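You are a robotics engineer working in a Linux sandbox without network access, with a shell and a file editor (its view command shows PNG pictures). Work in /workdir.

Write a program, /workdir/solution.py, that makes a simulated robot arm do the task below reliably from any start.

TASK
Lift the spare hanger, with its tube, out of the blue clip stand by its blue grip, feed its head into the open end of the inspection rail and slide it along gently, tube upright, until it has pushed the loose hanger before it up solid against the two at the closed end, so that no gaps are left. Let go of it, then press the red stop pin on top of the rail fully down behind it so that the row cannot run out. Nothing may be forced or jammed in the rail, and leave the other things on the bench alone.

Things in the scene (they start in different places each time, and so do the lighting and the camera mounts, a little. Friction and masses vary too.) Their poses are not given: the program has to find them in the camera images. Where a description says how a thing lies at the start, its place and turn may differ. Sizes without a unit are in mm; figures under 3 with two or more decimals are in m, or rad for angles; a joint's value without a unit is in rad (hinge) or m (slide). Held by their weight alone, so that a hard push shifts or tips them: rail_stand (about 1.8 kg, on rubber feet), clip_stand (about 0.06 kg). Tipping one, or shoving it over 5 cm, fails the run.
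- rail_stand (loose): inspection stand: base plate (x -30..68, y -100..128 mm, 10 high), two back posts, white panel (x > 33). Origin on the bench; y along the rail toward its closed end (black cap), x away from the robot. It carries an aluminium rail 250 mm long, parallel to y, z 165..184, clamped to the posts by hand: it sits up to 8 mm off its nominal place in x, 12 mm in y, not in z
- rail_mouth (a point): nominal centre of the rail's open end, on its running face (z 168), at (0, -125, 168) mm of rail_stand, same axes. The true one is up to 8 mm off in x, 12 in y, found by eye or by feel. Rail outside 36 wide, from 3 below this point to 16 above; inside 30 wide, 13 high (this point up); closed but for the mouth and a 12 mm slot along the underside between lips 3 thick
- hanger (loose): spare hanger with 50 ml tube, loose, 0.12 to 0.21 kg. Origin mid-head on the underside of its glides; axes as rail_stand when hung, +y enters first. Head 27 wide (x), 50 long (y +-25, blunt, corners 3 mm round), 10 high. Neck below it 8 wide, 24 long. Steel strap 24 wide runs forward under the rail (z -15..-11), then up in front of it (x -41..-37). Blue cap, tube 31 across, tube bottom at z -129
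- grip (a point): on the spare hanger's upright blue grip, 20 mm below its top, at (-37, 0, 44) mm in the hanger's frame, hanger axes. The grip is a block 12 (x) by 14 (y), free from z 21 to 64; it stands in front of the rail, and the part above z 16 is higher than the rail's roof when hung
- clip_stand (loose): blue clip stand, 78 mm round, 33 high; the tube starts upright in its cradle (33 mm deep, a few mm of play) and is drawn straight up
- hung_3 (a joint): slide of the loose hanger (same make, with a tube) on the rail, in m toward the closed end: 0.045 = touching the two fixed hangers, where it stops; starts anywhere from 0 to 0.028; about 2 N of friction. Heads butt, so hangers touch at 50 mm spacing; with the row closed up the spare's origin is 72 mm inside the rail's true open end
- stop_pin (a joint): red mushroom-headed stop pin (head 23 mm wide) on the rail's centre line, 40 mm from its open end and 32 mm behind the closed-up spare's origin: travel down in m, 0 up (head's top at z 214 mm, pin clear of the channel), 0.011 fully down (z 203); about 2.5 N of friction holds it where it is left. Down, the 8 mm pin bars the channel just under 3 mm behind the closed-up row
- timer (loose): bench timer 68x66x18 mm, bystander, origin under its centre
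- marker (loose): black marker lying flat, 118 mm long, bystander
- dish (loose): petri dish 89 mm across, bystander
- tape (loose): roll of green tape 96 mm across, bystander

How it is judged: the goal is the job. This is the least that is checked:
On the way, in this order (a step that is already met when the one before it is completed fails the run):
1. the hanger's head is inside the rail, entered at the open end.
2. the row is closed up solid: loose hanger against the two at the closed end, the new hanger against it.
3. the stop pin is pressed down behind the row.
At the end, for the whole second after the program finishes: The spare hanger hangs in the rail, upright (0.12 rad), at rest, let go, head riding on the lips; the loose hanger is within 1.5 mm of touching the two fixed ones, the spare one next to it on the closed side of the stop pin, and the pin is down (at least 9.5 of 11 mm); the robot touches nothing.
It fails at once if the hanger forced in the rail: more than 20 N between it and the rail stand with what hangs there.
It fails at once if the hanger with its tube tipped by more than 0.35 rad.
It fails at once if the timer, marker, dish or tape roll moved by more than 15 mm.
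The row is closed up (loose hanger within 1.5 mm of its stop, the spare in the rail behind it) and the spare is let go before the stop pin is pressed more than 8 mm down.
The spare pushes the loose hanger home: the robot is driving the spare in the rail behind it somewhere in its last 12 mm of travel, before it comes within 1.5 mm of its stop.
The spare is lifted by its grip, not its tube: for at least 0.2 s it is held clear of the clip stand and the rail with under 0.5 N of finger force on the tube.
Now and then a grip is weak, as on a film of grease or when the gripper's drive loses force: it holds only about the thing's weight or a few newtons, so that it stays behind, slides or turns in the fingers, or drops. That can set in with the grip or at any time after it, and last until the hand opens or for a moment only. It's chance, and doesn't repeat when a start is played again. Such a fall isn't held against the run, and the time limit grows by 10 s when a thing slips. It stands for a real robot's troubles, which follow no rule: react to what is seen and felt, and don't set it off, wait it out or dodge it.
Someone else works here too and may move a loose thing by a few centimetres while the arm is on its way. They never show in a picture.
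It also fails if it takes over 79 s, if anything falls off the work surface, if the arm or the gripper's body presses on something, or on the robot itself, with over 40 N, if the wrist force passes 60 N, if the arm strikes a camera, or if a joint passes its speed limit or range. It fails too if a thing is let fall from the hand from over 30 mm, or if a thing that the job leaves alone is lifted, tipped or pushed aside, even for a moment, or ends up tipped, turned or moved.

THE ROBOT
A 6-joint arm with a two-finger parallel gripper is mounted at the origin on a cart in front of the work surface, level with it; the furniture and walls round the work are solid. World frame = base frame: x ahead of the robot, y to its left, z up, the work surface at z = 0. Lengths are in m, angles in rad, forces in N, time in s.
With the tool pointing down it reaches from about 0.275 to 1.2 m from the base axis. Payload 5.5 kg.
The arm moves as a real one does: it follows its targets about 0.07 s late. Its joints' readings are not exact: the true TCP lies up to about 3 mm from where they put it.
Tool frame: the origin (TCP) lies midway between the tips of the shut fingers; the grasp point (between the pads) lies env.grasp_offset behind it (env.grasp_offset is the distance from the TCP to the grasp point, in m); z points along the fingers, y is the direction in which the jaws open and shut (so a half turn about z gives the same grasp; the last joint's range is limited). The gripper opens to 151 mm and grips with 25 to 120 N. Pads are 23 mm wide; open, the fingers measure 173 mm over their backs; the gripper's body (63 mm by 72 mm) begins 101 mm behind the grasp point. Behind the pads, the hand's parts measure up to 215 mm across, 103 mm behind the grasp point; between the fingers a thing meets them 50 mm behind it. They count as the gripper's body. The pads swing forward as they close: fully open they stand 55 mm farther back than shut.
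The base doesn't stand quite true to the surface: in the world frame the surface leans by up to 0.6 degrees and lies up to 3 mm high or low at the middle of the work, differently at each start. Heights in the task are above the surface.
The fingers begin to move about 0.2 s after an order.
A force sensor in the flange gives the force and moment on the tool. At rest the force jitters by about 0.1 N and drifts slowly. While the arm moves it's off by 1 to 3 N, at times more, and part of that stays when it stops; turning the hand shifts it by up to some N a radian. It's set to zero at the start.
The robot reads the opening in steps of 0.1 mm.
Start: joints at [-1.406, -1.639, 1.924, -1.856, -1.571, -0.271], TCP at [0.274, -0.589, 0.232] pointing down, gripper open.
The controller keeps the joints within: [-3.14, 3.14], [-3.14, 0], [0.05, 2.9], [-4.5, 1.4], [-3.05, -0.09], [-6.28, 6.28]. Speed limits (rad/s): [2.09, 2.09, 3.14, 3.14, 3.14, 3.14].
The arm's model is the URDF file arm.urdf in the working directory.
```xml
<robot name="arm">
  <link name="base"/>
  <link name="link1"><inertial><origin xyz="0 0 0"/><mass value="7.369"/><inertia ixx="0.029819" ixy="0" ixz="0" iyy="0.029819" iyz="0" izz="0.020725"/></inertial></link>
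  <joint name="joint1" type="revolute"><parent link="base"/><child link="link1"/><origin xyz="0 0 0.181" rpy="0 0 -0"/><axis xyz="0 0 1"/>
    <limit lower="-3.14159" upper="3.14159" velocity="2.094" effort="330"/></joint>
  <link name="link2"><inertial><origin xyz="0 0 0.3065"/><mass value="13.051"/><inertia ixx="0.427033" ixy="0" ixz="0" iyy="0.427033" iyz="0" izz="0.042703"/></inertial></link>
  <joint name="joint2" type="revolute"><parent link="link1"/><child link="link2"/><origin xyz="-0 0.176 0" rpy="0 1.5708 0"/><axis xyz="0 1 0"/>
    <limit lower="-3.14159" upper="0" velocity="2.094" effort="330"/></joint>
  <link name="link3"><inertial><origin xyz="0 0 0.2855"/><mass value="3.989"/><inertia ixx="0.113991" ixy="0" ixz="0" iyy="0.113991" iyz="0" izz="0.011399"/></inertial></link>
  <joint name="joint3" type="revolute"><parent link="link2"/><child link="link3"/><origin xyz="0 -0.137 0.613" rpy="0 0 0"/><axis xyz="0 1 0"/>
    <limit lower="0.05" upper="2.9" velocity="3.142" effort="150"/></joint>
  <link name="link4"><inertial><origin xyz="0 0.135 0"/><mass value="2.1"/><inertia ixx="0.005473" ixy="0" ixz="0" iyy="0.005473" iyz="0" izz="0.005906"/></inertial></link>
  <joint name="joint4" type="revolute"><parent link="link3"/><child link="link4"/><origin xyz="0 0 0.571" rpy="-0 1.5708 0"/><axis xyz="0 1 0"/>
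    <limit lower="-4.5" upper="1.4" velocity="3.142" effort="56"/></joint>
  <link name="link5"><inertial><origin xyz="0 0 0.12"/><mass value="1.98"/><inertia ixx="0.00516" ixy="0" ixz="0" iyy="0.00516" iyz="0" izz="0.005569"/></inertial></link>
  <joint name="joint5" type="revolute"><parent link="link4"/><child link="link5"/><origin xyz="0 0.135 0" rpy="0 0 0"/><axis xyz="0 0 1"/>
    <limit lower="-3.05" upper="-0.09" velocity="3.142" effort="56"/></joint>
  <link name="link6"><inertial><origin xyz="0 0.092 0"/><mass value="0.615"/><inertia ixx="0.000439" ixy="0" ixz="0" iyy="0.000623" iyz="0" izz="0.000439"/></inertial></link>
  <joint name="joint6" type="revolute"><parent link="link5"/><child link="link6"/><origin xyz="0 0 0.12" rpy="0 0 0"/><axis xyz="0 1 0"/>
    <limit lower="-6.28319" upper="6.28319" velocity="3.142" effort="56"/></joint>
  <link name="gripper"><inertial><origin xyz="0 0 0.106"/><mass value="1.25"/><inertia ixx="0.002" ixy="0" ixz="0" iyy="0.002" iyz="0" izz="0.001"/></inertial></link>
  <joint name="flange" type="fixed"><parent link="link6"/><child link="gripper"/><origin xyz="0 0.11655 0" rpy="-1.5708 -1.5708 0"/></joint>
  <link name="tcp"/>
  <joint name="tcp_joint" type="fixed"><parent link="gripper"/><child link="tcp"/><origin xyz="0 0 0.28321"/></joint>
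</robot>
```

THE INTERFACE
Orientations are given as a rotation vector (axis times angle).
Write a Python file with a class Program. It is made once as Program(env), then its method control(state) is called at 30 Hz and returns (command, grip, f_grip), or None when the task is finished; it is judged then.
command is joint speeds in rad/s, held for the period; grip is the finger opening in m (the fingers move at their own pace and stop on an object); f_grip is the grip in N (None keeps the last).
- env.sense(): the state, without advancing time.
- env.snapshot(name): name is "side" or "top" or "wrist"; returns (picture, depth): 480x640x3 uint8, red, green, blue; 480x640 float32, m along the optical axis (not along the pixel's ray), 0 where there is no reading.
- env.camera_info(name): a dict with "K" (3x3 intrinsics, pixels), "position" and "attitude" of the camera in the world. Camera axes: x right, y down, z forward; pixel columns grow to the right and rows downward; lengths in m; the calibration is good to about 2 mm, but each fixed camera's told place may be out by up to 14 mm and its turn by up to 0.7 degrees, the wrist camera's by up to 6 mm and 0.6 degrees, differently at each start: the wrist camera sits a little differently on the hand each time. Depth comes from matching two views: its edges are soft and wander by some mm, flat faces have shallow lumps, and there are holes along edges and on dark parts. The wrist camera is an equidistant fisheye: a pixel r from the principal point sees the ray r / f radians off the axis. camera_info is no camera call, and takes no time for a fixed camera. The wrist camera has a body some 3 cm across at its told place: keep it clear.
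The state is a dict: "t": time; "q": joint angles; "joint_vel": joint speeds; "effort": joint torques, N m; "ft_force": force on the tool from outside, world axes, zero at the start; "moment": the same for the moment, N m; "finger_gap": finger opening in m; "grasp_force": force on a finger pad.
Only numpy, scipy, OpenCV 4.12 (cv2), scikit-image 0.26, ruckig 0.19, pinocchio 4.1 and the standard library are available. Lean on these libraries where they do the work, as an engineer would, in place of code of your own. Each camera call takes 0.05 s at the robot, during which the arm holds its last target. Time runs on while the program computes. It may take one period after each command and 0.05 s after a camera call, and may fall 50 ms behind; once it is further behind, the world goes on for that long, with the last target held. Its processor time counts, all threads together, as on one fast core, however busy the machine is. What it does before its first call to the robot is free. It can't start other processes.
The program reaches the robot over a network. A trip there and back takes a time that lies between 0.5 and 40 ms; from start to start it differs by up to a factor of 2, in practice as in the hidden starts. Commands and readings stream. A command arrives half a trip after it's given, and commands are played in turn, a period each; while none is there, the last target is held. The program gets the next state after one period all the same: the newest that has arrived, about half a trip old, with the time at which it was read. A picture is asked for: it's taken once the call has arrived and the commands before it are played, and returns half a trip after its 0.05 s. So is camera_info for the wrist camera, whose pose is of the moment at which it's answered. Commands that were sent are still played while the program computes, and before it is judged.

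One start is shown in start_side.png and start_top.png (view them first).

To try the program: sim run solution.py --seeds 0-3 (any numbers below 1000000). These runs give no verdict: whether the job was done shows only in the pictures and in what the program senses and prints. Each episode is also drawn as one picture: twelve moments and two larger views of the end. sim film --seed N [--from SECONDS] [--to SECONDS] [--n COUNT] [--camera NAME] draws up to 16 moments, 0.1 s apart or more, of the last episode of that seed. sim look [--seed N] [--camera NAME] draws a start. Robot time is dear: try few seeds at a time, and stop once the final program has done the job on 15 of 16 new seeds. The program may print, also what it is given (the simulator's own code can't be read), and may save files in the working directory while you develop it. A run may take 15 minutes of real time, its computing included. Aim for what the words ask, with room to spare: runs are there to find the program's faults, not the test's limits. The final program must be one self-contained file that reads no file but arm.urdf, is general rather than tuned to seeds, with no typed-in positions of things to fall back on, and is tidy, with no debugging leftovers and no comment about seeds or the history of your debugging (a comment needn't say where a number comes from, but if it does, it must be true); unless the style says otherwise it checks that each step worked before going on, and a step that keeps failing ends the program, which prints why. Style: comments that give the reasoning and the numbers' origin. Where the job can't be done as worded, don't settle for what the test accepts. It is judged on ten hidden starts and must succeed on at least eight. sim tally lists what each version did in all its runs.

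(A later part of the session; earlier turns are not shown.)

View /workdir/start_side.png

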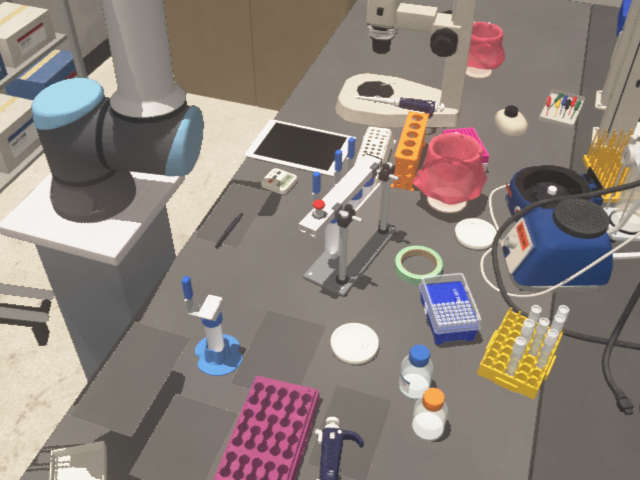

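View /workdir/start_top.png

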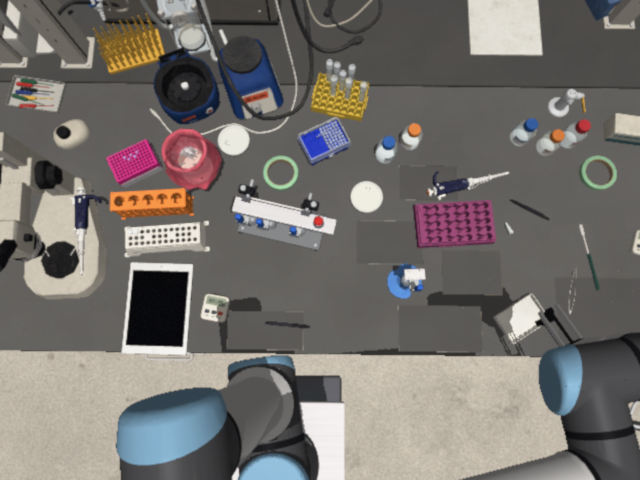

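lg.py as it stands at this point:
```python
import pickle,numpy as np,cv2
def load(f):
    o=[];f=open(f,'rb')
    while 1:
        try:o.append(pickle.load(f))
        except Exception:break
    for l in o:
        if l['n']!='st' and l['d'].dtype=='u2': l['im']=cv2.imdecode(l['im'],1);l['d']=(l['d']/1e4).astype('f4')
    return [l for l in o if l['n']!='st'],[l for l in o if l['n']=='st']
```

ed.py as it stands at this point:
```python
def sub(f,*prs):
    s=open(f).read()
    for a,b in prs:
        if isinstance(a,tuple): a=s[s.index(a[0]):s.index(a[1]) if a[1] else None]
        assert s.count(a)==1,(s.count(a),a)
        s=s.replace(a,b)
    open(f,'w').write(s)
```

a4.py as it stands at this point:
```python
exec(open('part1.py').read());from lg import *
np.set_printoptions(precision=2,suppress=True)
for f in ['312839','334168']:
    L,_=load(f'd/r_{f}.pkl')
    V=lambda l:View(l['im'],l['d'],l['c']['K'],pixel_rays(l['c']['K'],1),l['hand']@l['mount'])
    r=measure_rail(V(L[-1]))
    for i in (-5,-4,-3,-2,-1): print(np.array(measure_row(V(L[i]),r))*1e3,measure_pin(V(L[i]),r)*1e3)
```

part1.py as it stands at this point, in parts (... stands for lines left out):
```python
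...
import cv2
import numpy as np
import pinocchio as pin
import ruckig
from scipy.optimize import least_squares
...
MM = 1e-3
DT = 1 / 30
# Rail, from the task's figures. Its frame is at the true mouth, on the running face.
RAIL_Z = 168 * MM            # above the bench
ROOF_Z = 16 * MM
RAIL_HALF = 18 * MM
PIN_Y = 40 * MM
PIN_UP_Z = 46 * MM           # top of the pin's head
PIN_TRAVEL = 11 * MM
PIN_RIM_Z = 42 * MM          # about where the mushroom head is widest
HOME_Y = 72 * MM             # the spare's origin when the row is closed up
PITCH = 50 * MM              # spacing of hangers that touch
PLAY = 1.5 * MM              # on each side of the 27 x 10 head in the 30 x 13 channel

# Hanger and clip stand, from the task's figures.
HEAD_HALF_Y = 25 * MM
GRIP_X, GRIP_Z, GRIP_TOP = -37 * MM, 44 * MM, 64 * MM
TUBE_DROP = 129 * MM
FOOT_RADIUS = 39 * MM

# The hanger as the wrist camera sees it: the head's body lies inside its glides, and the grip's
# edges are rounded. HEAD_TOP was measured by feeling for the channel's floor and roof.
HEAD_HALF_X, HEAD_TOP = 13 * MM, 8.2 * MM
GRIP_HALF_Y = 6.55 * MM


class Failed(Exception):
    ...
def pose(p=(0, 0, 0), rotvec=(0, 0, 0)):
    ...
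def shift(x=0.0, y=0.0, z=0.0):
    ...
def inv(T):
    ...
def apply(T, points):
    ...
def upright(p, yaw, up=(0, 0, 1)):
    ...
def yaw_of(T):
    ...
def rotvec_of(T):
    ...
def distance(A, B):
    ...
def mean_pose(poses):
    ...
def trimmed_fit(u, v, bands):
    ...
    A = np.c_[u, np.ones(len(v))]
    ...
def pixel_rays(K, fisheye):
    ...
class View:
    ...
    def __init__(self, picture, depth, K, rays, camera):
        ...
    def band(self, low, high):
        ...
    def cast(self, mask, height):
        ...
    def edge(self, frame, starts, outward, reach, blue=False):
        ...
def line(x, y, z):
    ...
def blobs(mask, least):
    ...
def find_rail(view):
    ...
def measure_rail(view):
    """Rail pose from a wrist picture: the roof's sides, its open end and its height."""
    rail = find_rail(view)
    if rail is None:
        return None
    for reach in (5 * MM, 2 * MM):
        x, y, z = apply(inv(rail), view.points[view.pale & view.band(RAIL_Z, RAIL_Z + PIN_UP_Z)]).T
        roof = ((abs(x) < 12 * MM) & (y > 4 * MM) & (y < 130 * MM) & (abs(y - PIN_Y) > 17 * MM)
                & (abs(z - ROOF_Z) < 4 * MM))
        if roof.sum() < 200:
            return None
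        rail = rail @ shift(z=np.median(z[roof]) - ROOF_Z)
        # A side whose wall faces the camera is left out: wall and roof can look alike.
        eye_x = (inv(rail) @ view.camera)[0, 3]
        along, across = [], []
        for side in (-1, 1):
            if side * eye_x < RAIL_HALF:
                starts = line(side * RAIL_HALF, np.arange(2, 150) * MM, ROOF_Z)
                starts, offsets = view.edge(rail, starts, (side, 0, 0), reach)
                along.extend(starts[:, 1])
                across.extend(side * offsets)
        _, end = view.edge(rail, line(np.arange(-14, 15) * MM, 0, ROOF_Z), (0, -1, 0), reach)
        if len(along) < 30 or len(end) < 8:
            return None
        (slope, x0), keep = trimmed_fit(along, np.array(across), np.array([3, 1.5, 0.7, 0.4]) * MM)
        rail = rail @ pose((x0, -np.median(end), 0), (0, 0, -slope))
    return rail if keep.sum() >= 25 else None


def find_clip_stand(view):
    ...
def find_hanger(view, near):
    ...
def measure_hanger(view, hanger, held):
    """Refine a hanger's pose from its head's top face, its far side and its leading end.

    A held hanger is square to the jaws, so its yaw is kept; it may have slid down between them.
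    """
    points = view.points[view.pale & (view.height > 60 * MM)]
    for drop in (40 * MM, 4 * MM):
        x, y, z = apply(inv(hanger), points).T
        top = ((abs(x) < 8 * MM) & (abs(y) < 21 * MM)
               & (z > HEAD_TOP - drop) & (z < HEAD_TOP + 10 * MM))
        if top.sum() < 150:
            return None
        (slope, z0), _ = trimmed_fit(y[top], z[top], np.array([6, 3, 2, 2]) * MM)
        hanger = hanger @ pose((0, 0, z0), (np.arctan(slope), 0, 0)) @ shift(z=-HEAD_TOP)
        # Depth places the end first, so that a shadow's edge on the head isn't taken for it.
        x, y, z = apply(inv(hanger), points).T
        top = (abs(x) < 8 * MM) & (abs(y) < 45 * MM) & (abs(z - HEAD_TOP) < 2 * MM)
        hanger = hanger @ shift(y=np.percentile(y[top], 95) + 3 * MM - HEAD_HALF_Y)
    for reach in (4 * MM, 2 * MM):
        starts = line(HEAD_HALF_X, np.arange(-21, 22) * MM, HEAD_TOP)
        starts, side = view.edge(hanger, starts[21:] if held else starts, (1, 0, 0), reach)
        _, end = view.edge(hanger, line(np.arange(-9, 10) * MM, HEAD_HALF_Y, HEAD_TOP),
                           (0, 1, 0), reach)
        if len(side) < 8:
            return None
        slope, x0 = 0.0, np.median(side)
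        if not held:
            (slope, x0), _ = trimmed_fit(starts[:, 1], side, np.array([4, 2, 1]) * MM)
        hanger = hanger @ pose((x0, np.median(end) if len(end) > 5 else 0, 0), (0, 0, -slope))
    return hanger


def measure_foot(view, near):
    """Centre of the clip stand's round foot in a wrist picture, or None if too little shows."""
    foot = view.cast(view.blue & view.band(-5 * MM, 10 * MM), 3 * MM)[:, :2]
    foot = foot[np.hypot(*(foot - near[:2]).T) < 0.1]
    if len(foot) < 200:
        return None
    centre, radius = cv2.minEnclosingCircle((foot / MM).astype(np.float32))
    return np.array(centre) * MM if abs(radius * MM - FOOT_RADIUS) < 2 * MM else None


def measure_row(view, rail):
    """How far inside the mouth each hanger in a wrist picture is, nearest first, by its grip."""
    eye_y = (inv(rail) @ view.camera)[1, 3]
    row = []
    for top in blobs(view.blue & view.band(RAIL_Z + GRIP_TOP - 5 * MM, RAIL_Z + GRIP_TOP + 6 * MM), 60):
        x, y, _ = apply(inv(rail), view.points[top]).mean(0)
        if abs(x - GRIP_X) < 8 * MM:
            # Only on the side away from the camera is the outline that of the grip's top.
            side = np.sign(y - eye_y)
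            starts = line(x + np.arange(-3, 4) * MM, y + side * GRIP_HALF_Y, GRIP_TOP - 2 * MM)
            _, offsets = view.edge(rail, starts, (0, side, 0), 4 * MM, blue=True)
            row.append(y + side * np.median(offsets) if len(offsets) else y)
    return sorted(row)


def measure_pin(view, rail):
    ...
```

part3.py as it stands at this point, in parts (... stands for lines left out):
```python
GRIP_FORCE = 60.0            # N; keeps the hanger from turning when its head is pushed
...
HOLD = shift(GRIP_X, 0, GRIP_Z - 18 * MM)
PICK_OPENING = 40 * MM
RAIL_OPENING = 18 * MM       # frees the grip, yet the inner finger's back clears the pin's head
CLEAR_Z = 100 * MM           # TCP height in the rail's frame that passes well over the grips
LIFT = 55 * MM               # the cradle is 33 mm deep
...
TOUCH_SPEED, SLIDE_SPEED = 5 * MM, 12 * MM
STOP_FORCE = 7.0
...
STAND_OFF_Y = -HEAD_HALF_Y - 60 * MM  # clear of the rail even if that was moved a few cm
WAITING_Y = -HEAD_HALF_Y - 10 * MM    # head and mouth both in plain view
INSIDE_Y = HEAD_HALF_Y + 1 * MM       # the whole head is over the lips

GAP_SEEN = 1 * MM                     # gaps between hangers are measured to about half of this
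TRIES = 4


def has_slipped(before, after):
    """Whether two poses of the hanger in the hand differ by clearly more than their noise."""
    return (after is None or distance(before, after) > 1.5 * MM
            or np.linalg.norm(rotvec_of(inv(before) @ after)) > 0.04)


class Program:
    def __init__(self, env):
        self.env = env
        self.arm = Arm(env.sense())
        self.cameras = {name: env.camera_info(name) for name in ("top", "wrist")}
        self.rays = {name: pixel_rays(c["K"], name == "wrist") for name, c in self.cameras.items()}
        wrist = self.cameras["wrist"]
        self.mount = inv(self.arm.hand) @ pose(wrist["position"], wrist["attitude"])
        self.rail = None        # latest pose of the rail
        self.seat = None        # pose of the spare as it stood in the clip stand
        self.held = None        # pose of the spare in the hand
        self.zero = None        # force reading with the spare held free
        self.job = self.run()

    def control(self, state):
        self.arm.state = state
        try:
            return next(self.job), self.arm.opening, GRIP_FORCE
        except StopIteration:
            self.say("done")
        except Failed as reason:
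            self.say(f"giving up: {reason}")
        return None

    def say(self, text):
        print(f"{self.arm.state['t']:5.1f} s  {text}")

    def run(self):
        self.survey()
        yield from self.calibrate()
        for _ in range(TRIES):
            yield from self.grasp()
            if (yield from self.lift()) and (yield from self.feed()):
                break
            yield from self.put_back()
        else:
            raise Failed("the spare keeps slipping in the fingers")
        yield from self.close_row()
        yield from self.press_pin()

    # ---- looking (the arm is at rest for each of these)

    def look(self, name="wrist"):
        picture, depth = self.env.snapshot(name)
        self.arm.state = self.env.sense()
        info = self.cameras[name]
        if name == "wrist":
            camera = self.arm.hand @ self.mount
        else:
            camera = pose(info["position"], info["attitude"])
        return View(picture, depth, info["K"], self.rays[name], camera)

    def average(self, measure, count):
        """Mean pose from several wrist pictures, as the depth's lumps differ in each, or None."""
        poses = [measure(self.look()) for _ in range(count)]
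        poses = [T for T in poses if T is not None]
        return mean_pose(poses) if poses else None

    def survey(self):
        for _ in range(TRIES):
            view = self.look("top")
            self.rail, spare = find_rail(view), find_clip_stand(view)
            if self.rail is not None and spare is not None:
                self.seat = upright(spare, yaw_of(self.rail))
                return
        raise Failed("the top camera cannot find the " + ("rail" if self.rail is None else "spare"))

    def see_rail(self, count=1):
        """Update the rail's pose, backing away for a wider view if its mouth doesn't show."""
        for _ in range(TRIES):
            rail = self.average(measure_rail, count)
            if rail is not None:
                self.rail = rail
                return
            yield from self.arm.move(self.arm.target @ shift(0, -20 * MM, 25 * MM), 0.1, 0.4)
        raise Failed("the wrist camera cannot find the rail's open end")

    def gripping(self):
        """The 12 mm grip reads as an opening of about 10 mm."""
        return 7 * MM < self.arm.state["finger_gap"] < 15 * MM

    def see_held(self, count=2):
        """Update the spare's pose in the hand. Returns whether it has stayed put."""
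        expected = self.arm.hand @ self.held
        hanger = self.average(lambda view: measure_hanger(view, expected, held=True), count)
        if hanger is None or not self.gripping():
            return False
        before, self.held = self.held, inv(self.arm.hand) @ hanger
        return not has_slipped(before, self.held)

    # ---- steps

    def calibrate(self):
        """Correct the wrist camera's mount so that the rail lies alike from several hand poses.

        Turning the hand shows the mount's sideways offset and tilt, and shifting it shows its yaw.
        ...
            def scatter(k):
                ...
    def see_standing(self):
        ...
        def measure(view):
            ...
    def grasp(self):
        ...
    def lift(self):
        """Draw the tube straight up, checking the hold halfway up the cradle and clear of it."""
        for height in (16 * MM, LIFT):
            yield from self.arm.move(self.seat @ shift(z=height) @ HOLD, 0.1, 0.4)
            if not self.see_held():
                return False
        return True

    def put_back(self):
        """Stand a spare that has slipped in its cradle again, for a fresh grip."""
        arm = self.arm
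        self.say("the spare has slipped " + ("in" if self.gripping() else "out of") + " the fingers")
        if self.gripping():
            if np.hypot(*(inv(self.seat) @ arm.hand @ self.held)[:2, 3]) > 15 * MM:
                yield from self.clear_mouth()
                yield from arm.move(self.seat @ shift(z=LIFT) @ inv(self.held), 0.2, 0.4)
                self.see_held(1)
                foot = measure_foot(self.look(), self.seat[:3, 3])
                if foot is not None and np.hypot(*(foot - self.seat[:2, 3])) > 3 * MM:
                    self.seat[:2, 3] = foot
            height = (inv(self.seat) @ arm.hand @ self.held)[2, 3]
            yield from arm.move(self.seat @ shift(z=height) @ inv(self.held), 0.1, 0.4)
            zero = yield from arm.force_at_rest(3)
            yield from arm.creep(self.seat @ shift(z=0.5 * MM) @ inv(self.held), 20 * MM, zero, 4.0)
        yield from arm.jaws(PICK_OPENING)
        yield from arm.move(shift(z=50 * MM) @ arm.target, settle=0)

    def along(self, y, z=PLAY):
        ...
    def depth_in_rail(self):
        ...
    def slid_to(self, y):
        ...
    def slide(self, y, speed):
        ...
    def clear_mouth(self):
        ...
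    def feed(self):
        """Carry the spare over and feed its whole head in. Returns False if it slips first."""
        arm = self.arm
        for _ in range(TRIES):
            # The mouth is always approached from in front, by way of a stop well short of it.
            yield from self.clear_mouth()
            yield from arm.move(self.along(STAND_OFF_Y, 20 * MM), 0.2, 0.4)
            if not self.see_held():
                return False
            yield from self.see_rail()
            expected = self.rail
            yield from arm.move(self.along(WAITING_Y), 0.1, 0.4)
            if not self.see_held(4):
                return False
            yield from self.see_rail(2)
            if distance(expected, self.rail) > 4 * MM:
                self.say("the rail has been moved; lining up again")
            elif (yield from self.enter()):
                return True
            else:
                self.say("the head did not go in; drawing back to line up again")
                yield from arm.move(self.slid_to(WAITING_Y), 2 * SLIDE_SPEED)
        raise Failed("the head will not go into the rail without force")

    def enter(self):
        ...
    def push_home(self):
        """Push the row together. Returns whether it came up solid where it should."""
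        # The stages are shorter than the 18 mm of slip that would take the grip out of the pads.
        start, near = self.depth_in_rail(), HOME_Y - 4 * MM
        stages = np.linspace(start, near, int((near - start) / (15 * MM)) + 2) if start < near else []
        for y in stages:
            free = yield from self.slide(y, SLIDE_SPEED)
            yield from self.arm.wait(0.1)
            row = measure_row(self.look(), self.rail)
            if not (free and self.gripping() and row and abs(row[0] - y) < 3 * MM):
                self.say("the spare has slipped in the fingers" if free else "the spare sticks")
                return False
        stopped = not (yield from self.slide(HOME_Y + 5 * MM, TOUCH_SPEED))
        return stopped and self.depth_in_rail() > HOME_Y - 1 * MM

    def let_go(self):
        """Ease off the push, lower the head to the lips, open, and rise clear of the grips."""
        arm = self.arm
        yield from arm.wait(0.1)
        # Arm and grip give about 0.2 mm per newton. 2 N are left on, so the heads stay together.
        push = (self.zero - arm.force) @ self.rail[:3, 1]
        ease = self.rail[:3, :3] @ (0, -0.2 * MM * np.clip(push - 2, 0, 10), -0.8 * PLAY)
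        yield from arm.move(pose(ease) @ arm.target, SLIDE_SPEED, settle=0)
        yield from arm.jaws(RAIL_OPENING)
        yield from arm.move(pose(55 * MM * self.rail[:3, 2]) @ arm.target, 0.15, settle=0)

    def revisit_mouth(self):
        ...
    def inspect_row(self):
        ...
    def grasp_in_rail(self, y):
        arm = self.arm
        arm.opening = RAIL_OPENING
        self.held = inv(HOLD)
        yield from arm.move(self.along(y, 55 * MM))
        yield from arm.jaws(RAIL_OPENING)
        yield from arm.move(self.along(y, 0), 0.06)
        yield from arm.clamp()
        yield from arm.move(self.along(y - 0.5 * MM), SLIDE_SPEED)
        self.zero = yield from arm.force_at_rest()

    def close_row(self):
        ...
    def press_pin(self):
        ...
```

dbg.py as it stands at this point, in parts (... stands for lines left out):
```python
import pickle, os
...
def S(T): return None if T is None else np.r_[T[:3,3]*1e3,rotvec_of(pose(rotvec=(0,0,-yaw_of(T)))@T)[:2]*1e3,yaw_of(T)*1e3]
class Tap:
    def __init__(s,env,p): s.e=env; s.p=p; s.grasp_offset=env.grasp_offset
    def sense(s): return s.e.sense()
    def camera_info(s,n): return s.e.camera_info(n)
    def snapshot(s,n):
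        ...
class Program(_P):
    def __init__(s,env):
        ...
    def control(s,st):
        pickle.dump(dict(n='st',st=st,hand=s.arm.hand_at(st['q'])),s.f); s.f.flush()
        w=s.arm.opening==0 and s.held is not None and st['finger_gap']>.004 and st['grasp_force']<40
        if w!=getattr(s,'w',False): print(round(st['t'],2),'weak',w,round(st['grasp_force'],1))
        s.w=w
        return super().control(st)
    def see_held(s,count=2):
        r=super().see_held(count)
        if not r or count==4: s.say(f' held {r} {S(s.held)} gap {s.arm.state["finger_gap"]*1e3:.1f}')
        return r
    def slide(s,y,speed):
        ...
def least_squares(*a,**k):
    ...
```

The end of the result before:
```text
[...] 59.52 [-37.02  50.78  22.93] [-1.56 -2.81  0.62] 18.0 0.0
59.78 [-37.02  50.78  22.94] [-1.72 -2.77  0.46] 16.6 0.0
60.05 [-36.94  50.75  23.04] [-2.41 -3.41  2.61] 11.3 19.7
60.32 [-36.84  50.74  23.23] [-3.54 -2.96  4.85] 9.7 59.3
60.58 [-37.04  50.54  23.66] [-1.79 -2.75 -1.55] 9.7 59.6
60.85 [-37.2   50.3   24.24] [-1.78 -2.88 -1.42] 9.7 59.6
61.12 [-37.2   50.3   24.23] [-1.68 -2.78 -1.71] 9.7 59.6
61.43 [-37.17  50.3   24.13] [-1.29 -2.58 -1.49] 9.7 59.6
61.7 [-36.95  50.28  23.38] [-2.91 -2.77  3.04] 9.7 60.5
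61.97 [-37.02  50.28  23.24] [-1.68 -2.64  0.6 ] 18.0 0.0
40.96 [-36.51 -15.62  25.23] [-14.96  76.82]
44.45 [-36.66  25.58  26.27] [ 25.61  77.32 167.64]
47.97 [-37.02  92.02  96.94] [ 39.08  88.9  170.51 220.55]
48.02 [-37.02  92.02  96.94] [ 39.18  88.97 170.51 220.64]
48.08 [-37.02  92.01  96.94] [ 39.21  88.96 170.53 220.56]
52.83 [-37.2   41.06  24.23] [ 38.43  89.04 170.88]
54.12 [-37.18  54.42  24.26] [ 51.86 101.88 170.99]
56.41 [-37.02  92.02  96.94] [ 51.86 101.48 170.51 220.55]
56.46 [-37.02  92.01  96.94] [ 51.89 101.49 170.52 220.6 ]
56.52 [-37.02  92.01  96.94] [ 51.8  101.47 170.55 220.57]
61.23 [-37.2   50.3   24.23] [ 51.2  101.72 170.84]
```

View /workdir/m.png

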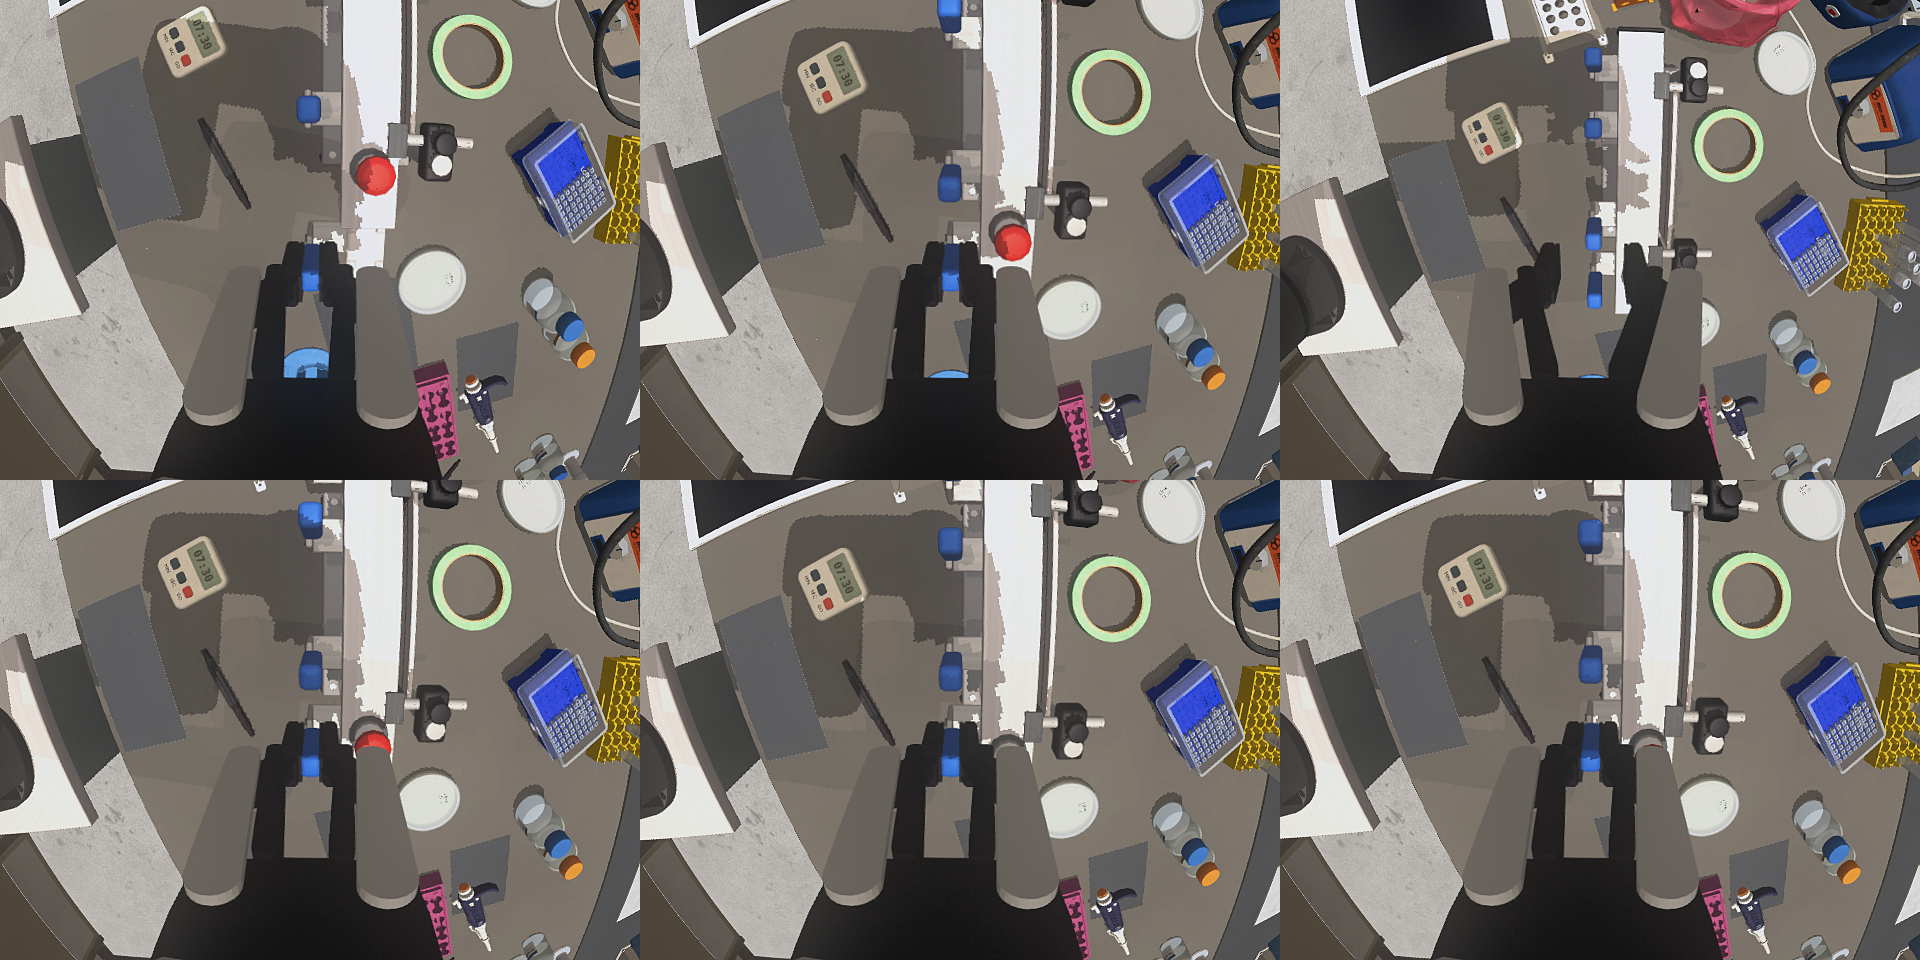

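```bash
cd /workdir; cat > a8.py <<'E'
exec(open('part1.py').read());from lg import *
np.set_printoptions(precision=2,suppress=True,linewidth=150)
V=lambda l:View(l['im'],l['d'],l['c']['K'],pixel_rays(l['c']['K'],1),l['hand']@l['mount'])
L,T=load('d/r_296655.pkl');o=[];t=0
for l in L:
    if 13<l['t']<24 or 31<l['t']<42:
        H=measure_hanger(V(l),l['hand']@shift(.037,0,-.027),True)
        print(round(l['t'],2),None if H is None else (inv(l['hand'])@H)[:3,3]*1e3, measure_foot(V(l),l['hand'][:3,3]) is not None and measure_foot(V(l),l['hand'][:3,3])*1e3,None if H is None else H[:2,3]*1e3)
        if l['t']-t>.5:o.append(cv2.resize(l['im'][150:310,280:440,::-1],(480,480)));t=l['t']
cv2.imwrite('m.png',np.vstack([np.hstack(o[1:5]),np.hstack(o[-4:])]))
E
python3 a8.py
```

View /workdir/m.png

```text
14.01 [ 36.6    1.13 -26.78] False [ 414.02 -380.76]
14.06 [ 36.6    1.15 -26.75] False [ 414.02 -380.74]
14.88 [ 36.55   0.9  -26.86] False [ 413.87 -380.41]
14.94 [ 36.5    0.73 -26.88] False [ 413.85 -380.58]
15.97 [ 36.5    0.77 -26.86] False [ 413.97 -380.32]
16.02 [ 36.5    0.78 -26.92] False [ 413.97 -380.31]
17.93 [ 36.6    0.99 -26.97] False [ 581.8  -277.43]
17.98 [ 36.6    1.02 -26.99] False [ 581.8 -277.4]
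18.03 [ 36.6    1.12 -26.89] False [ 581.8  -277.31]
19.23 [ 35.8    0.84 -26.9 ] False [ 584.27 -228.03]
19.28 [ 35.9    0.81 -26.95] False [ 584.37 -228.07]
19.34 [ 35.95   0.67 -26.85] False [ 584.41 -228.2 ]
19.39 [ 35.85   0.8  -26.85] False [ 584.32 -228.07]
22.08 [ 36.55   0.72 -26.93] False [ 415.28 -380.9 ]
22.14 [ 36.5    0.92 -26.94] False [ 415.19 -380.71]
31.7 [ 36.65   1.46 -26.78] False [ 414.52 -381.68]
31.75 [ 36.6    1.45 -26.79] False [ 414.48 -381.7 ]
32.58 [ 36.55   1.24 -26.85] False [ 414.32 -381.3 ]
32.63 [ 36.5    1.22 -26.86] False [ 414.28 -381.34]
33.66 [ 36.6    1.03 -26.85] False [ 414.55 -381.26]
33.72 [ 36.6    1.05 -26.92] False [ 414.55 -381.24]
35.61 [ 36.7    1.11 -26.89] False [ 581.54 -277.54]
35.67 [ 36.7    1.1  -26.89] False [ 581.54 -277.56]
35.73 [ 36.7    1.1  -26.92] False [ 581.54 -277.56]
36.92 [ 35.5    1.03 -30.78] False [ 603.53 -231.56]
36.98 [ 35.5    1.05 -30.75] False [ 603.53 -231.54]
37.03 [ 35.5    0.99 -30.69] False [ 603.53 -231.6 ]
37.08 [ 35.4    1.16 -30.78] False [ 603.44 -231.43]
39.84 [ 36.3    1.13 -30.67] False [ 415.94 -381.95]
39.9 [ 36.3    1.13 -30.76] False [ 415.94 -381.95]
```

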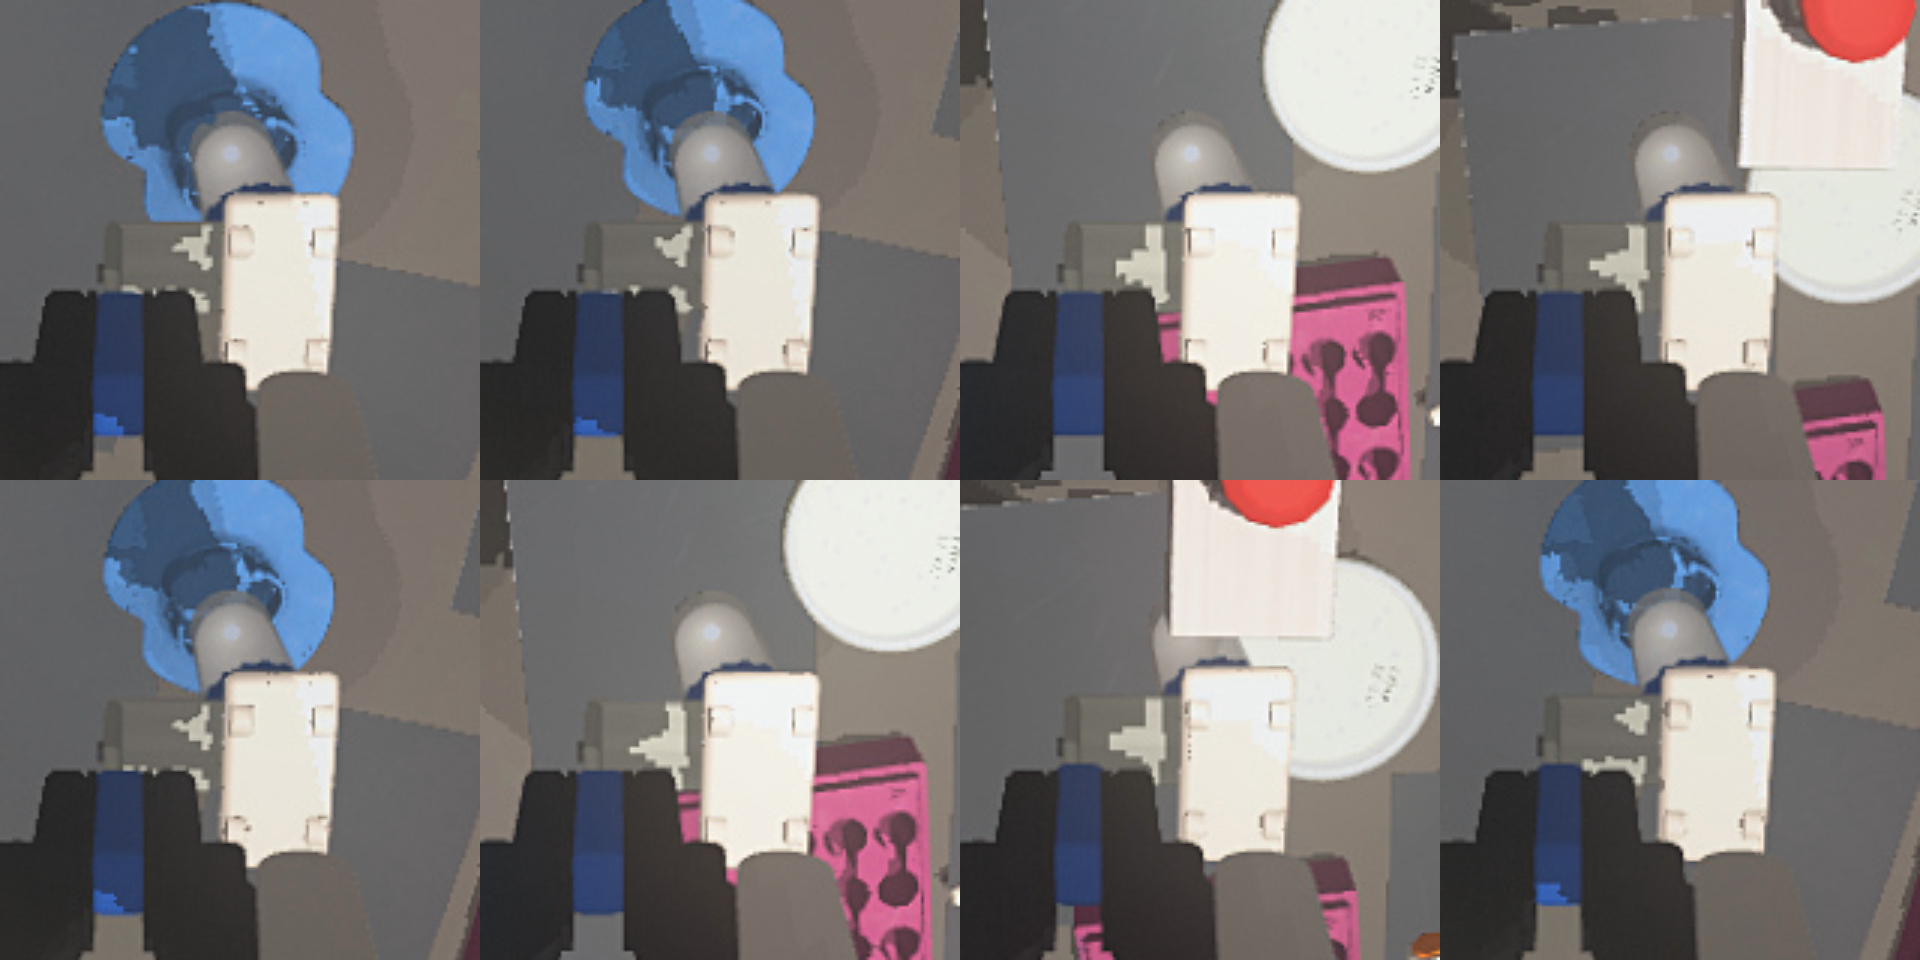

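```bash
cd /workdir; cat > a9.py <<'E'
exec(open('part1.py').read());from lg import *
np.set_printoptions(precision=1,suppress=True,linewidth=150)
V=lambda l:View(l['im'],l['d'],l['c']['K'],pixel_rays(l['c']['K'],1),l['hand']@l['mount'])
for f in ['296655','308230']:
  L,T=load(f'd/r_{f}.pkl');t=1
  for l in L:
    if l['t']-t>.5 and 9<l['t']<42:
        t=l['t'];v=V(l);H=measure_hanger(v,l['hand']@shift(.037,0,-.027),True)
        foot=v.cast(v.blue&v.band(-.005,.01),.003)[:,:2];foot=foot[np.hypot(*(foot-l['hand'][:2,3]).T)<.12]
        hsv=cv2.cvtColor(l['im'],cv2.COLOR_RGB2HSV);m=(abs(hsv[...,0]-165.)<6)&(hsv[...,1]>90)&(v.points[...,1]<-.2)
        print(round(t,1),len(foot) and cv2.minEnclosingCircle((foot*1e3).astype('f4')),None if H is None else H[:2,3]*1e3, m.sum()>500 and np.percentile(v.height[m],90))
E
python3 a9.py
```

```text
9.9 ((413.6631774902344, -377.20196533203125), 47.23265075683594) None 0.03311932
11.0 ((413.3171691894531, -377.3153381347656), 46.9168586730957) None 0.033328228
12.5 ((414.0437316894531, -375.0639343261719), 46.751953125) [ 414.3 -380.7] 0.03330546
14.0 ((413.91156005859375, -375.2171325683594), 46.73093032836914) [ 414.  -380.8] 0.033279557
14.9 ((413.93017578125, -374.8861083984375), 46.75566101074219) [ 413.9 -380.4] 0.033211637
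16.0 ((413.9728698730469, -376.1265563964844), 47.06768035888672) [ 414.  -380.3] 0.033240747
17.9 0 [ 581.8 -277.4] 0.034782544
19.2 0 [ 584.3 -228. ] 0.038291007
22.1 ((413.84063720703125, -376.69696044921875), 47.20878982543945) [ 415.3 -380.9] 0.033188127
27.7 ((414.5408020019531, -376.4443054199219), 47.324405670166016) None 0.03328781
28.7 ((413.9393310546875, -376.05694580078125), 47.03268051147461) None 0.033152126
30.2 ((413.9312744140625, -374.47296142578125), 46.65298080444336) [ 414.9 -381.5] 0.033141695
31.7 ((413.63531494140625, -375.5956726074219), 46.74036407470703) [ 414.5 -381.7] 0.033215307
32.6 ((413.71044921875, -375.73248291015625), 46.87921905517578) [ 414.3 -381.3] 0.03334124
33.7 ((413.4418640136719, -377.1787109375), 47.0725212097168) [ 414.6 -381.3] 0.033220652
35.6 0 [ 581.5 -277.5] 0.03445932
36.9 0 [ 603.5 -231.6] 0.038650293
39.8 ((414.09307861328125, -376.0862731933594), 47.13702392578125) [ 415.9 -381.9] 0.03319176
10.2 ((478.10919189453125, -314.29296875), 47.34230041503906) None 0.03339995
11.2 ((478.6283264160156, -313.6327209472656), 47.28437042236328) None 0.03368499
12.7 ((478.9998474121094, -312.07550048828125), 47.013248443603516) [ 478.2 -318.8] 0.033669725
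14.2 ((479.24066162109375, -311.7239074707031), 46.88729476928711) [ 477.9 -318.7] 0.0335692
15.1 ((478.818115234375, -312.6341552734375), 46.8668212890625) [ 477.5 -318.5] 0.03353683
16.1 ((478.89605712890625, -312.6112060546875), 47.028602600097656) [ 477.4 -318.8] 0.033478923
18.2 0 [ 562.6 -137.4] 0.033826288
19.4 0 [573.7 -87.9] 0.033962805
22.4 ((478.6972351074219, -313.4166259765625), 47.27347946166992) [ 477.8 -319.2] 0.03344376
28.0 ((478.6754150390625, -313.4687194824219), 47.383968353271484) None 0.033603184
29.0 ((478.892333984375, -313.2735595703125), 47.37619400024414) None 0.033645857
30.5 ((479.16448974609375, -311.9798583984375), 46.85771179199219) [ 478.2 -319.7] 0.033581942
32.0 ((479.06585693359375, -312.1922302246094), 46.900001525878906) [ 478.  -319.8] 0.03359459
32.9 ((478.8589172363281, -312.4786682128906), 46.79838943481445) [ 477.6 -319.8] 0.033555392
34.0 ((478.9005432128906, -313.0332336425781), 47.15668487548828) [ 477.7 -320. ] 0.033686146
36.0 0 [ 562.4 -136.8] 0.033585835
37.3 0 [573.8 -88.2] 0.034009695
41.0 0 [576.  -80.4] 0.033914335
```

```bash
cd /workdir; python3 - <<'E'
from ed import sub
sub('part1.py',
("FOOT_RADIUS = 39 * MM\n",""),("# Hanger and clip stand, from","# Hanger, from"),
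("PIN_RIM_Z = 42","PIN_RIM_Z = 39"),
(('    """Centre of the clip stand','def measure_row'),'''    """Centre of what a wrist picture shows of the clip stand's foot, or None if too little."""
    foot = view.cast(view.blue & view.band(-5 * MM, 10 * MM), 3 * MM)[:, :2]
    foot = foot[np.hypot(*(foot - near[:2]).T) < 0.1]
    if len(foot) < 200:
        return None
    return np.array(cv2.minEnclosingCircle((foot / MM).astype(np.float32))[0]) * MM


'''),
("        if len(along) < 30 or len(end) < 8:\n","        if len(along) < 30:\n"),
("        rail = rail @ pose((x0, -np.median(end), 0), (0, 0, -slope))\n",
 "        # With something white behind it the end doesn't show, and the pin's place stands for it.\n        rail = rail @ pose((x0, -np.median(end) if len(end) > 8 else 0, 0), (0, 0, -slope))\n"),
('''        if len(side) < 8:
            return None
        slope, x0 = 0.0, np.median(side)
        if not held:
''','''        slope, x0 = 0.0, np.median(side) if len(side) > 8 else 0.0
        if not held and len(side) > 20:
'''))
sub('part3.py',
(('def has_slipped','class Program'),'''def has_slipped(before, after):
    """Whether two poses of the hanger in the hand differ by clearly more than their noise."""
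    change = inv(before) @ after
    return (abs(change[1, 3]) > 2.5 * MM or abs(change[2, 3]) > 1 * MM
            or abs(rotvec_of(change)[0]) > 0.04)


'''),
('''        self.held = None ''','''        self.foot = None        # where the clip stand showed when the spare was just clear of it
        self.held = None '''),
(('    def see_held','    # ---- steps'),'''    def see_held(self, count=2, across=False):
        """Update the spare's pose in the hand. Returns whether it has stayed put.

        The jaws fix its place across them, so that is measured only on request: near the rail
        the white dish can lie behind the head's edge and blur it.
        """
        expected = self.arm.hand @ self.held
        hanger = self.average(lambda view: measure_hanger(view, expected, held=True), count)
        if hanger is None or not self.gripping():
            return False
        before, self.held = self.held, inv(self.arm.hand) @ hanger
        if not across:
            self.held[0, 3] = before[0, 3]
        return not has_slipped(before, self.held)

    def hold_is_good(self, count):
        """Whether the spare has stayed put, or has slipped a little and is now steady again."""
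        if self.see_held(count):
            return True
        yield from self.arm.wait(0.2)
        steady = self.see_held(count)
        slip = HOLD @ self.held
        self.say(f"the spare has shifted {np.linalg.norm(slip[:3, 3]) / MM:.0f} mm in the fingers")
        # Within these bounds the pads still cover half the grip and the hand stays near upright.
        return steady and np.linalg.norm(slip[:3, 3]) < 16 * MM and abs(rotvec_of(slip)[0]) < 0.1

'''),
('''            if not self.see_held():
                return False
        return True
''','''            if not self.see_held(across=True):
                return False
        self.foot = measure_foot(self.look(), self.seat[:3, 3])
        return True
'''),
('''                if foot is not None and np.hypot(*(foot - self.seat[:2, 3])) > 3 * MM:
                    self.seat[:2, 3] = foot
''','''                if foot is not None and self.foot is not None:
                    self.seat[:2, 3] += foot - self.foot
'''),
('''            if not self.see_held():
                return False
            yield from self.see_rail()
''','''            if not (yield from self.hold_is_good(2)):
                return False
            yield from self.see_rail()
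'''),
("            if not self.see_held(4):","            if not (yield from self.hold_is_good(4)):"),
("< 0.8:","< 1.5:"),
(('        start, near = ','        stopped = '),'''        start, near = self.depth_in_rail(), HOME_Y - 4 * MM
        stages = np.linspace(start, near, int((near - start) / (15 * MM)) + 2) if start < near else []
        lags = []
        for y in stages:
            if not (yield from self.slide(y, SLIDE_SPEED)):
                self.say("the spare sticks in the rail")
                return False
            yield from self.arm.wait(0.1)
            lags += [y - spare for spare in measure_row(self.look(), self.rail)[:1]]
            if not self.gripping() or (lags and lags[-1] - lags[0] > 3 * MM):
                self.say("the spare is slipping back in the fingers")
                return False
'''),
(('        ease = ','        yield from arm.jaws(RAIL_OPENING)\n        yield from arm.move(pose(55'),'''        ease = 0.2 * MM * np.clip(push - 2, 0, 10)
        yield from arm.move(self.slid_to(self.depth_in_rail() - ease), SLIDE_SPEED, settle=0.1)
        zero = yield from arm.force_at_rest(3)
        yield from arm.creep(shift(z=-0.8 * PLAY) @ arm.target, 3 * MM, zero, 1.5)
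'''),
("HOME_Y - 1 * MM","HOME_Y - 2 * MM"),
('''        self.say("the spare has slipped " + ("in" if self.gripping() else "out of") + " the fingers")''',
'''        self.say("the spare has slipped " + ("in" if self.gripping() else "out of")
                 + " the fingers; starting again from the clip stand")'''))
sub('dbg.py',("s,count=2):\n        r=super().see_held(count)","s,count=2,across=False):\n        r=super().see_held(count,across)"),
("        w=s.arm.opening==0 and","        s.firm=s.arm.opening==0 and (getattr(s,'firm',False) or st['grasp_force']>55)\n        w=s.firm and"))
E
rm d/r_*; cat part1.py part2.py part3.py > solution.py; cat solution.py dbg.py > t.py; sim run t.py --seeds 17-28 | grep -v drawn
```

```text
seed 17: ran (44.38 s, 0.05 s of it while the program computed)
  peaks (forces smoothed over 0.04 s; joint_speed as a share of its limit): {'wrist_N': 10.29, 'joint_speed': 0.47}
  printed:
    log d/r_315810.pkl
    cal [ 1.4  -3.11  1.33  2.25  3.31] 0.27
     19.8 s   held True [ 36.56   0.37 -26.7   -5.88  -0.02   0.04] gap 9.6
     32.1 s   slide False y=73.9 fmin [-0.65 -2.23 -0.44] fmax [1.15 0.77 1.23]
     35.1 s  spare 71.4 mm inside the mouth, widest gap -0.3 mm, end stop felt
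     43.1 s  pin 11.4 mm down
     43.1 s  done
seed 18: ran (59.45 s, 0.23 s of it while the program computed)
  peaks (forces smoothed over 0.04 s; joint_speed as a share of its limit): {'wrist_N': 10.63, 'joint_speed': 0.47}
  printed:
    log d/r_287714.pkl
    cal [ 0.09  3.67  1.48 -2.12  7.47] 0.4
     18.6 s   held True [ 36.48  -0.32 -26.68   3.    -0.02   0.05] gap 9.5
     27.1 s  the spare is slipping back in the fingers
     30.1 s  spare 38.8 mm inside the mouth, widest gap 18.4 mm, end stop not felt
    33.89 weak True 29.8
    37.24 weak False 62.6
     37.7 s  the spare is slipping back in the fingers
     40.3 s  spare 55.4 mm inside the mouth, widest gap 14.5 mm, end stop not felt
     47.3 s   slide False y=72.9 fmin [-0.9  -4.81 -1.06] fmax [1.54 0.6  6.14]
     50.0 s  spare 70.5 mm inside the mouth, widest gap -0.0 mm, end stop felt
     58.1 s  pin 11.3 mm down
     58.1 s  done
seed 19: ran (50.29 s)
  peaks (forces smoothed over 0.04 s; joint_speed as a share of its limit): {'wrist_N': 10.93, 'joint_speed': 0.47}
  printed:
    log d/r_303731.pkl
    cal [ 4.05  0.97 -4.88 -2.44  6.25] 0.28
    13.61 weak True 13.7
     14.4 s   held False [ 36.15   0.26 -42.39  -2.38  -0.    -0.  ] gap 11.1
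     14.4 s  the spare has slipped in the fingers; starting again from the clip stand
    15.08 weak False 13.3
     21.3 s   held False [ 37.     0.11 -27.09   1.95  -0.    -0.  ] gap 9.7
     26.2 s   held True [ 36.23  -0.08 -27.22   0.8   -0.03   0.06] gap 9.7
     38.6 s   slide False y=74.0 fmin [-0.99 -2.36 -1.09] fmax [0.66 0.73 0.52]
     41.2 s  spare 71.0 mm inside the mouth, widest gap -0.3 mm, end stop felt
     49.0 s  pin 11.3 mm down
     49.0 s  done
seed 20: ran (55.08 s, 0.06 s of it while the program computed)
  peaks (forces smoothed over 0.04 s; joint_speed as a share of its limit): {'wrist_N': 9.87, 'joint_speed': 0.47}; upsets: ['rail_stand was moved 26 mm at 19.3 s']
  printed:
    log d/r_324535.pkl
    cal [ 1.15  1.01  7.65 -6.21  3.98] 0.2
     20.0 s   held True [ 36.33   0.13 -26.84   6.11  -0.     0.07] gap 9.7
     20.1 s  the rail has been moved; lining up again
     23.1 s   held True [ 36.33   0.1  -26.8    2.83  -0.     0.07] gap 9.7
     33.0 s  the spare is slipping back in the fingers
     35.8 s  spare 53.3 mm inside the mouth, widest gap 18.3 mm, end stop not felt
     43.4 s   slide False y=73.6 fmin [-1.17 -2.92 -0.88] fmax [1.02 1.15 0.86]
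     45.9 s  spare 70.2 mm inside the mouth, widest gap 0.8 mm, end stop felt
     53.8 s  pin 11.0 mm down
     53.8 s  done
seed 21: ran (43.21 s, 0.21 s of it while the program computed)
  peaks (forces smoothed over 0.04 s; joint_speed as a share of its limit): {'wrist_N': 10.27, 'joint_speed': 0.47}
  printed:
    log d/r_338150.pkl
    cal [ 0.27 -1.01  0.34  2.86  1.16] 0.51
     19.4 s   held True [ 36.96   0.27 -26.37  -2.79  -0.03   0.06] gap 9.7
     31.9 s   slide False y=74.1 fmin [-0.85 -2.34 -0.52] fmax [0.91 0.8  0.93]
     34.5 s  spare 70.8 mm inside the mouth, widest gap 0.3 mm, end stop felt
     41.9 s  pin 11.0 mm down
     41.9 s  done
seed 22: ran (54.61 s, 0.12 s of it while the program computed)
  peaks (forces smoothed over 0.04 s; joint_speed as a share of its limit): {'wrist_N': 10.23, 'joint_speed': 0.47}
  printed:
    log d/r_329352.pkl
    cal [ 0.04  2.47 -2.19 -2.03 -6.68] 0.31
     15.6 s   held False [ 36.52   0.96 -31.85   5.29  -0.     0.  ] gap 9.4
     15.6 s  the spare has slipped in the fingers; starting again from the clip stand
     30.5 s   held True [ 36.68   1.27 -26.57   9.09  -0.01   0.04] gap 9.7
     43.1 s   slide False y=74.7 fmin [-1.39 -2.05 -0.9 ] fmax [0.09 0.85 0.83]
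     46.1 s  spare 71.2 mm inside the mouth, widest gap -0.1 mm, end stop felt
     53.3 s  pin 11.3 mm down
     53.3 s  done
seed 23: ran (54.58 s)
  peaks (forces smoothed over 0.04 s; joint_speed as a share of its limit): {'wrist_N': 9.43, 'joint_speed': 0.47}; upsets: ['rail_stand was moved 27 mm at 25.9 s']
  printed:
    log d/r_303544.pkl
    cal [0.05 1.84 7.19 1.03 3.36] 0.42
    13.72 weak True 20.4
    13.98 weak False 65.3
     14.6 s   held False [ 36.3   -0.44 -31.6   -6.15  -0.01   0.  ] gap 8.4
     14.6 s  the spare has slipped in the fingers; starting again from the clip stand
     26.8 s   held True [ 36.53  -0.27 -26.89  -3.65  -0.03   0.05] gap 9.3
     26.9 s  the rail has been moved; lining up again
     29.8 s   held True [ 36.53  -0.34 -26.94  -4.59  -0.02   0.07] gap 9.3
     42.3 s   slide False y=74.4 fmin [-0.73 -2.3  -0.97] fmax [0.75 0.28 1.29]
     44.9 s  spare 71.0 mm inside the mouth, widest gap -0.2 mm, end stop felt
     53.3 s  pin 11.6 mm down
     53.3 s  done
seed 24: ran (46.01 s)
  peaks (forces smoothed over 0.04 s; joint_speed as a share of its limit): {'wrist_N': 10.36, 'joint_speed': 0.47}; upsets: ['rail_stand was moved 35 mm at 18.2 s']
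  printed:
    log d/r_312366.pkl
    cal [ 5.84 -4.1  -1.12 -7.66 -0.29] 0.74
     18.8 s   held True [ 36.63   0.89 -26.62   5.75  -0.02   0.03] gap 9.7
     18.9 s  the rail has been moved; lining up again
     22.2 s   held True [ 36.63   0.95 -26.67   7.07  -0.03   0.03] gap 9.7
     34.6 s   slide False y=74.1 fmin [-0.85 -2.36 -0.4 ] fmax [0.73 0.55 1.28]
     37.6 s  spare 71.3 mm inside the mouth, widest gap 0.1 mm, end stop felt
     44.7 s  pin 11.2 mm down
     44.7 s  done
seed 25: ran (43.63 s, 0.12 s of it while the program computed)
  peaks (forces smoothed over 0.04 s; joint_speed as a share of its limit): {'wrist_N': 10.34, 'joint_speed': 0.46}
  printed:
    log d/r_316815.pkl
    cal [ 5.39  3.19 -2.51 -9.43 -0.08] 0.34
     19.4 s   held True [ 36.9    1.22 -26.31  -7.19  -0.01   0.05] gap 9.7
     32.0 s   slide False y=74.2 fmin [-1.18 -2.1  -0.15] fmax [0.37 0.67 1.52]
     34.9 s  spare 70.9 mm inside the mouth, widest gap -0.0 mm, end stop felt
     42.3 s  pin 11.3 mm down
     42.3 s  done
seed 26: ran (43.48 s, 0.18 s of it while the program computed)
  peaks (forces smoothed over 0.04 s; joint_speed as a share of its limit): {'wrist_N': 10.11, 'joint_speed': 0.47}
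  printed:
    log d/r_300374.pkl
    cal [ 2.57  5.46  5.18 -6.64  7.62] 0.18
     19.3 s   held True [ 36.36  -0.62 -26.82  -2.9   -0.04   0.06] gap 9.7
     31.7 s   slide False y=73.8 fmin [-3.61 -2.85 -0.38] fmax [0.58 0.82 1.32]
     34.3 s  spare 69.9 mm inside the mouth, widest gap 0.1 mm, end stop felt
     42.2 s  pin 11.5 mm down
     42.2 s  done
seed 27: ran (45.74 s)
  peaks (forces smoothed over 0.04 s; joint_speed as a share of its limit): {'wrist_N': 10.26, 'joint_speed': 0.47}; upsets: ['rail_stand was moved 32 mm at 18.3 s']
  printed:
    log d/r_308821.pkl
    cal [-2.93  1.88 -1.8   3.27 -2.25] 0.94
     19.3 s   held True [ 37.26   0.39 -26.1   12.84  -0.02   0.04] gap 9.7
     19.4 s  the rail has been moved; lining up again
     22.5 s   held True [ 37.26   0.17 -26.05  10.29  -0.03   0.05] gap 9.7
     34.7 s   slide False y=73.3 fmin [-1.36 -2.33 -0.34] fmax [0.49 0.75 1.38]
     37.6 s  spare 70.4 mm inside the mouth, widest gap 0.4 mm, end stop felt
     44.4 s  pin 11.2 mm down
     44.4 s  done
seed 28: ran (43.53 s, 0.18 s of it while the program computed)
  peaks (forces smoothed over 0.04 s; joint_speed as a share of its limit): {'wrist_N': 8.99, 'joint_speed': 0.47}
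  printed:
    log d/r_285938.pkl
    cal [ 3.27 -2.3  -6.95 -0.08  0.27] 1.04
     20.1 s   held True [ 36.67   0.45 -26.52   3.1    0.04   0.05] gap 9.7
     32.7 s   slide False y=74.7 fmin [-0.65 -1.86 -0.75] fmax [0.91 1.33 0.96]
     35.3 s  spare 71.0 mm inside the mouth, widest gap 0.9 mm, end stop felt
     42.2 s  pin 11.1 mm down
     42.2 s  done
12 run
```

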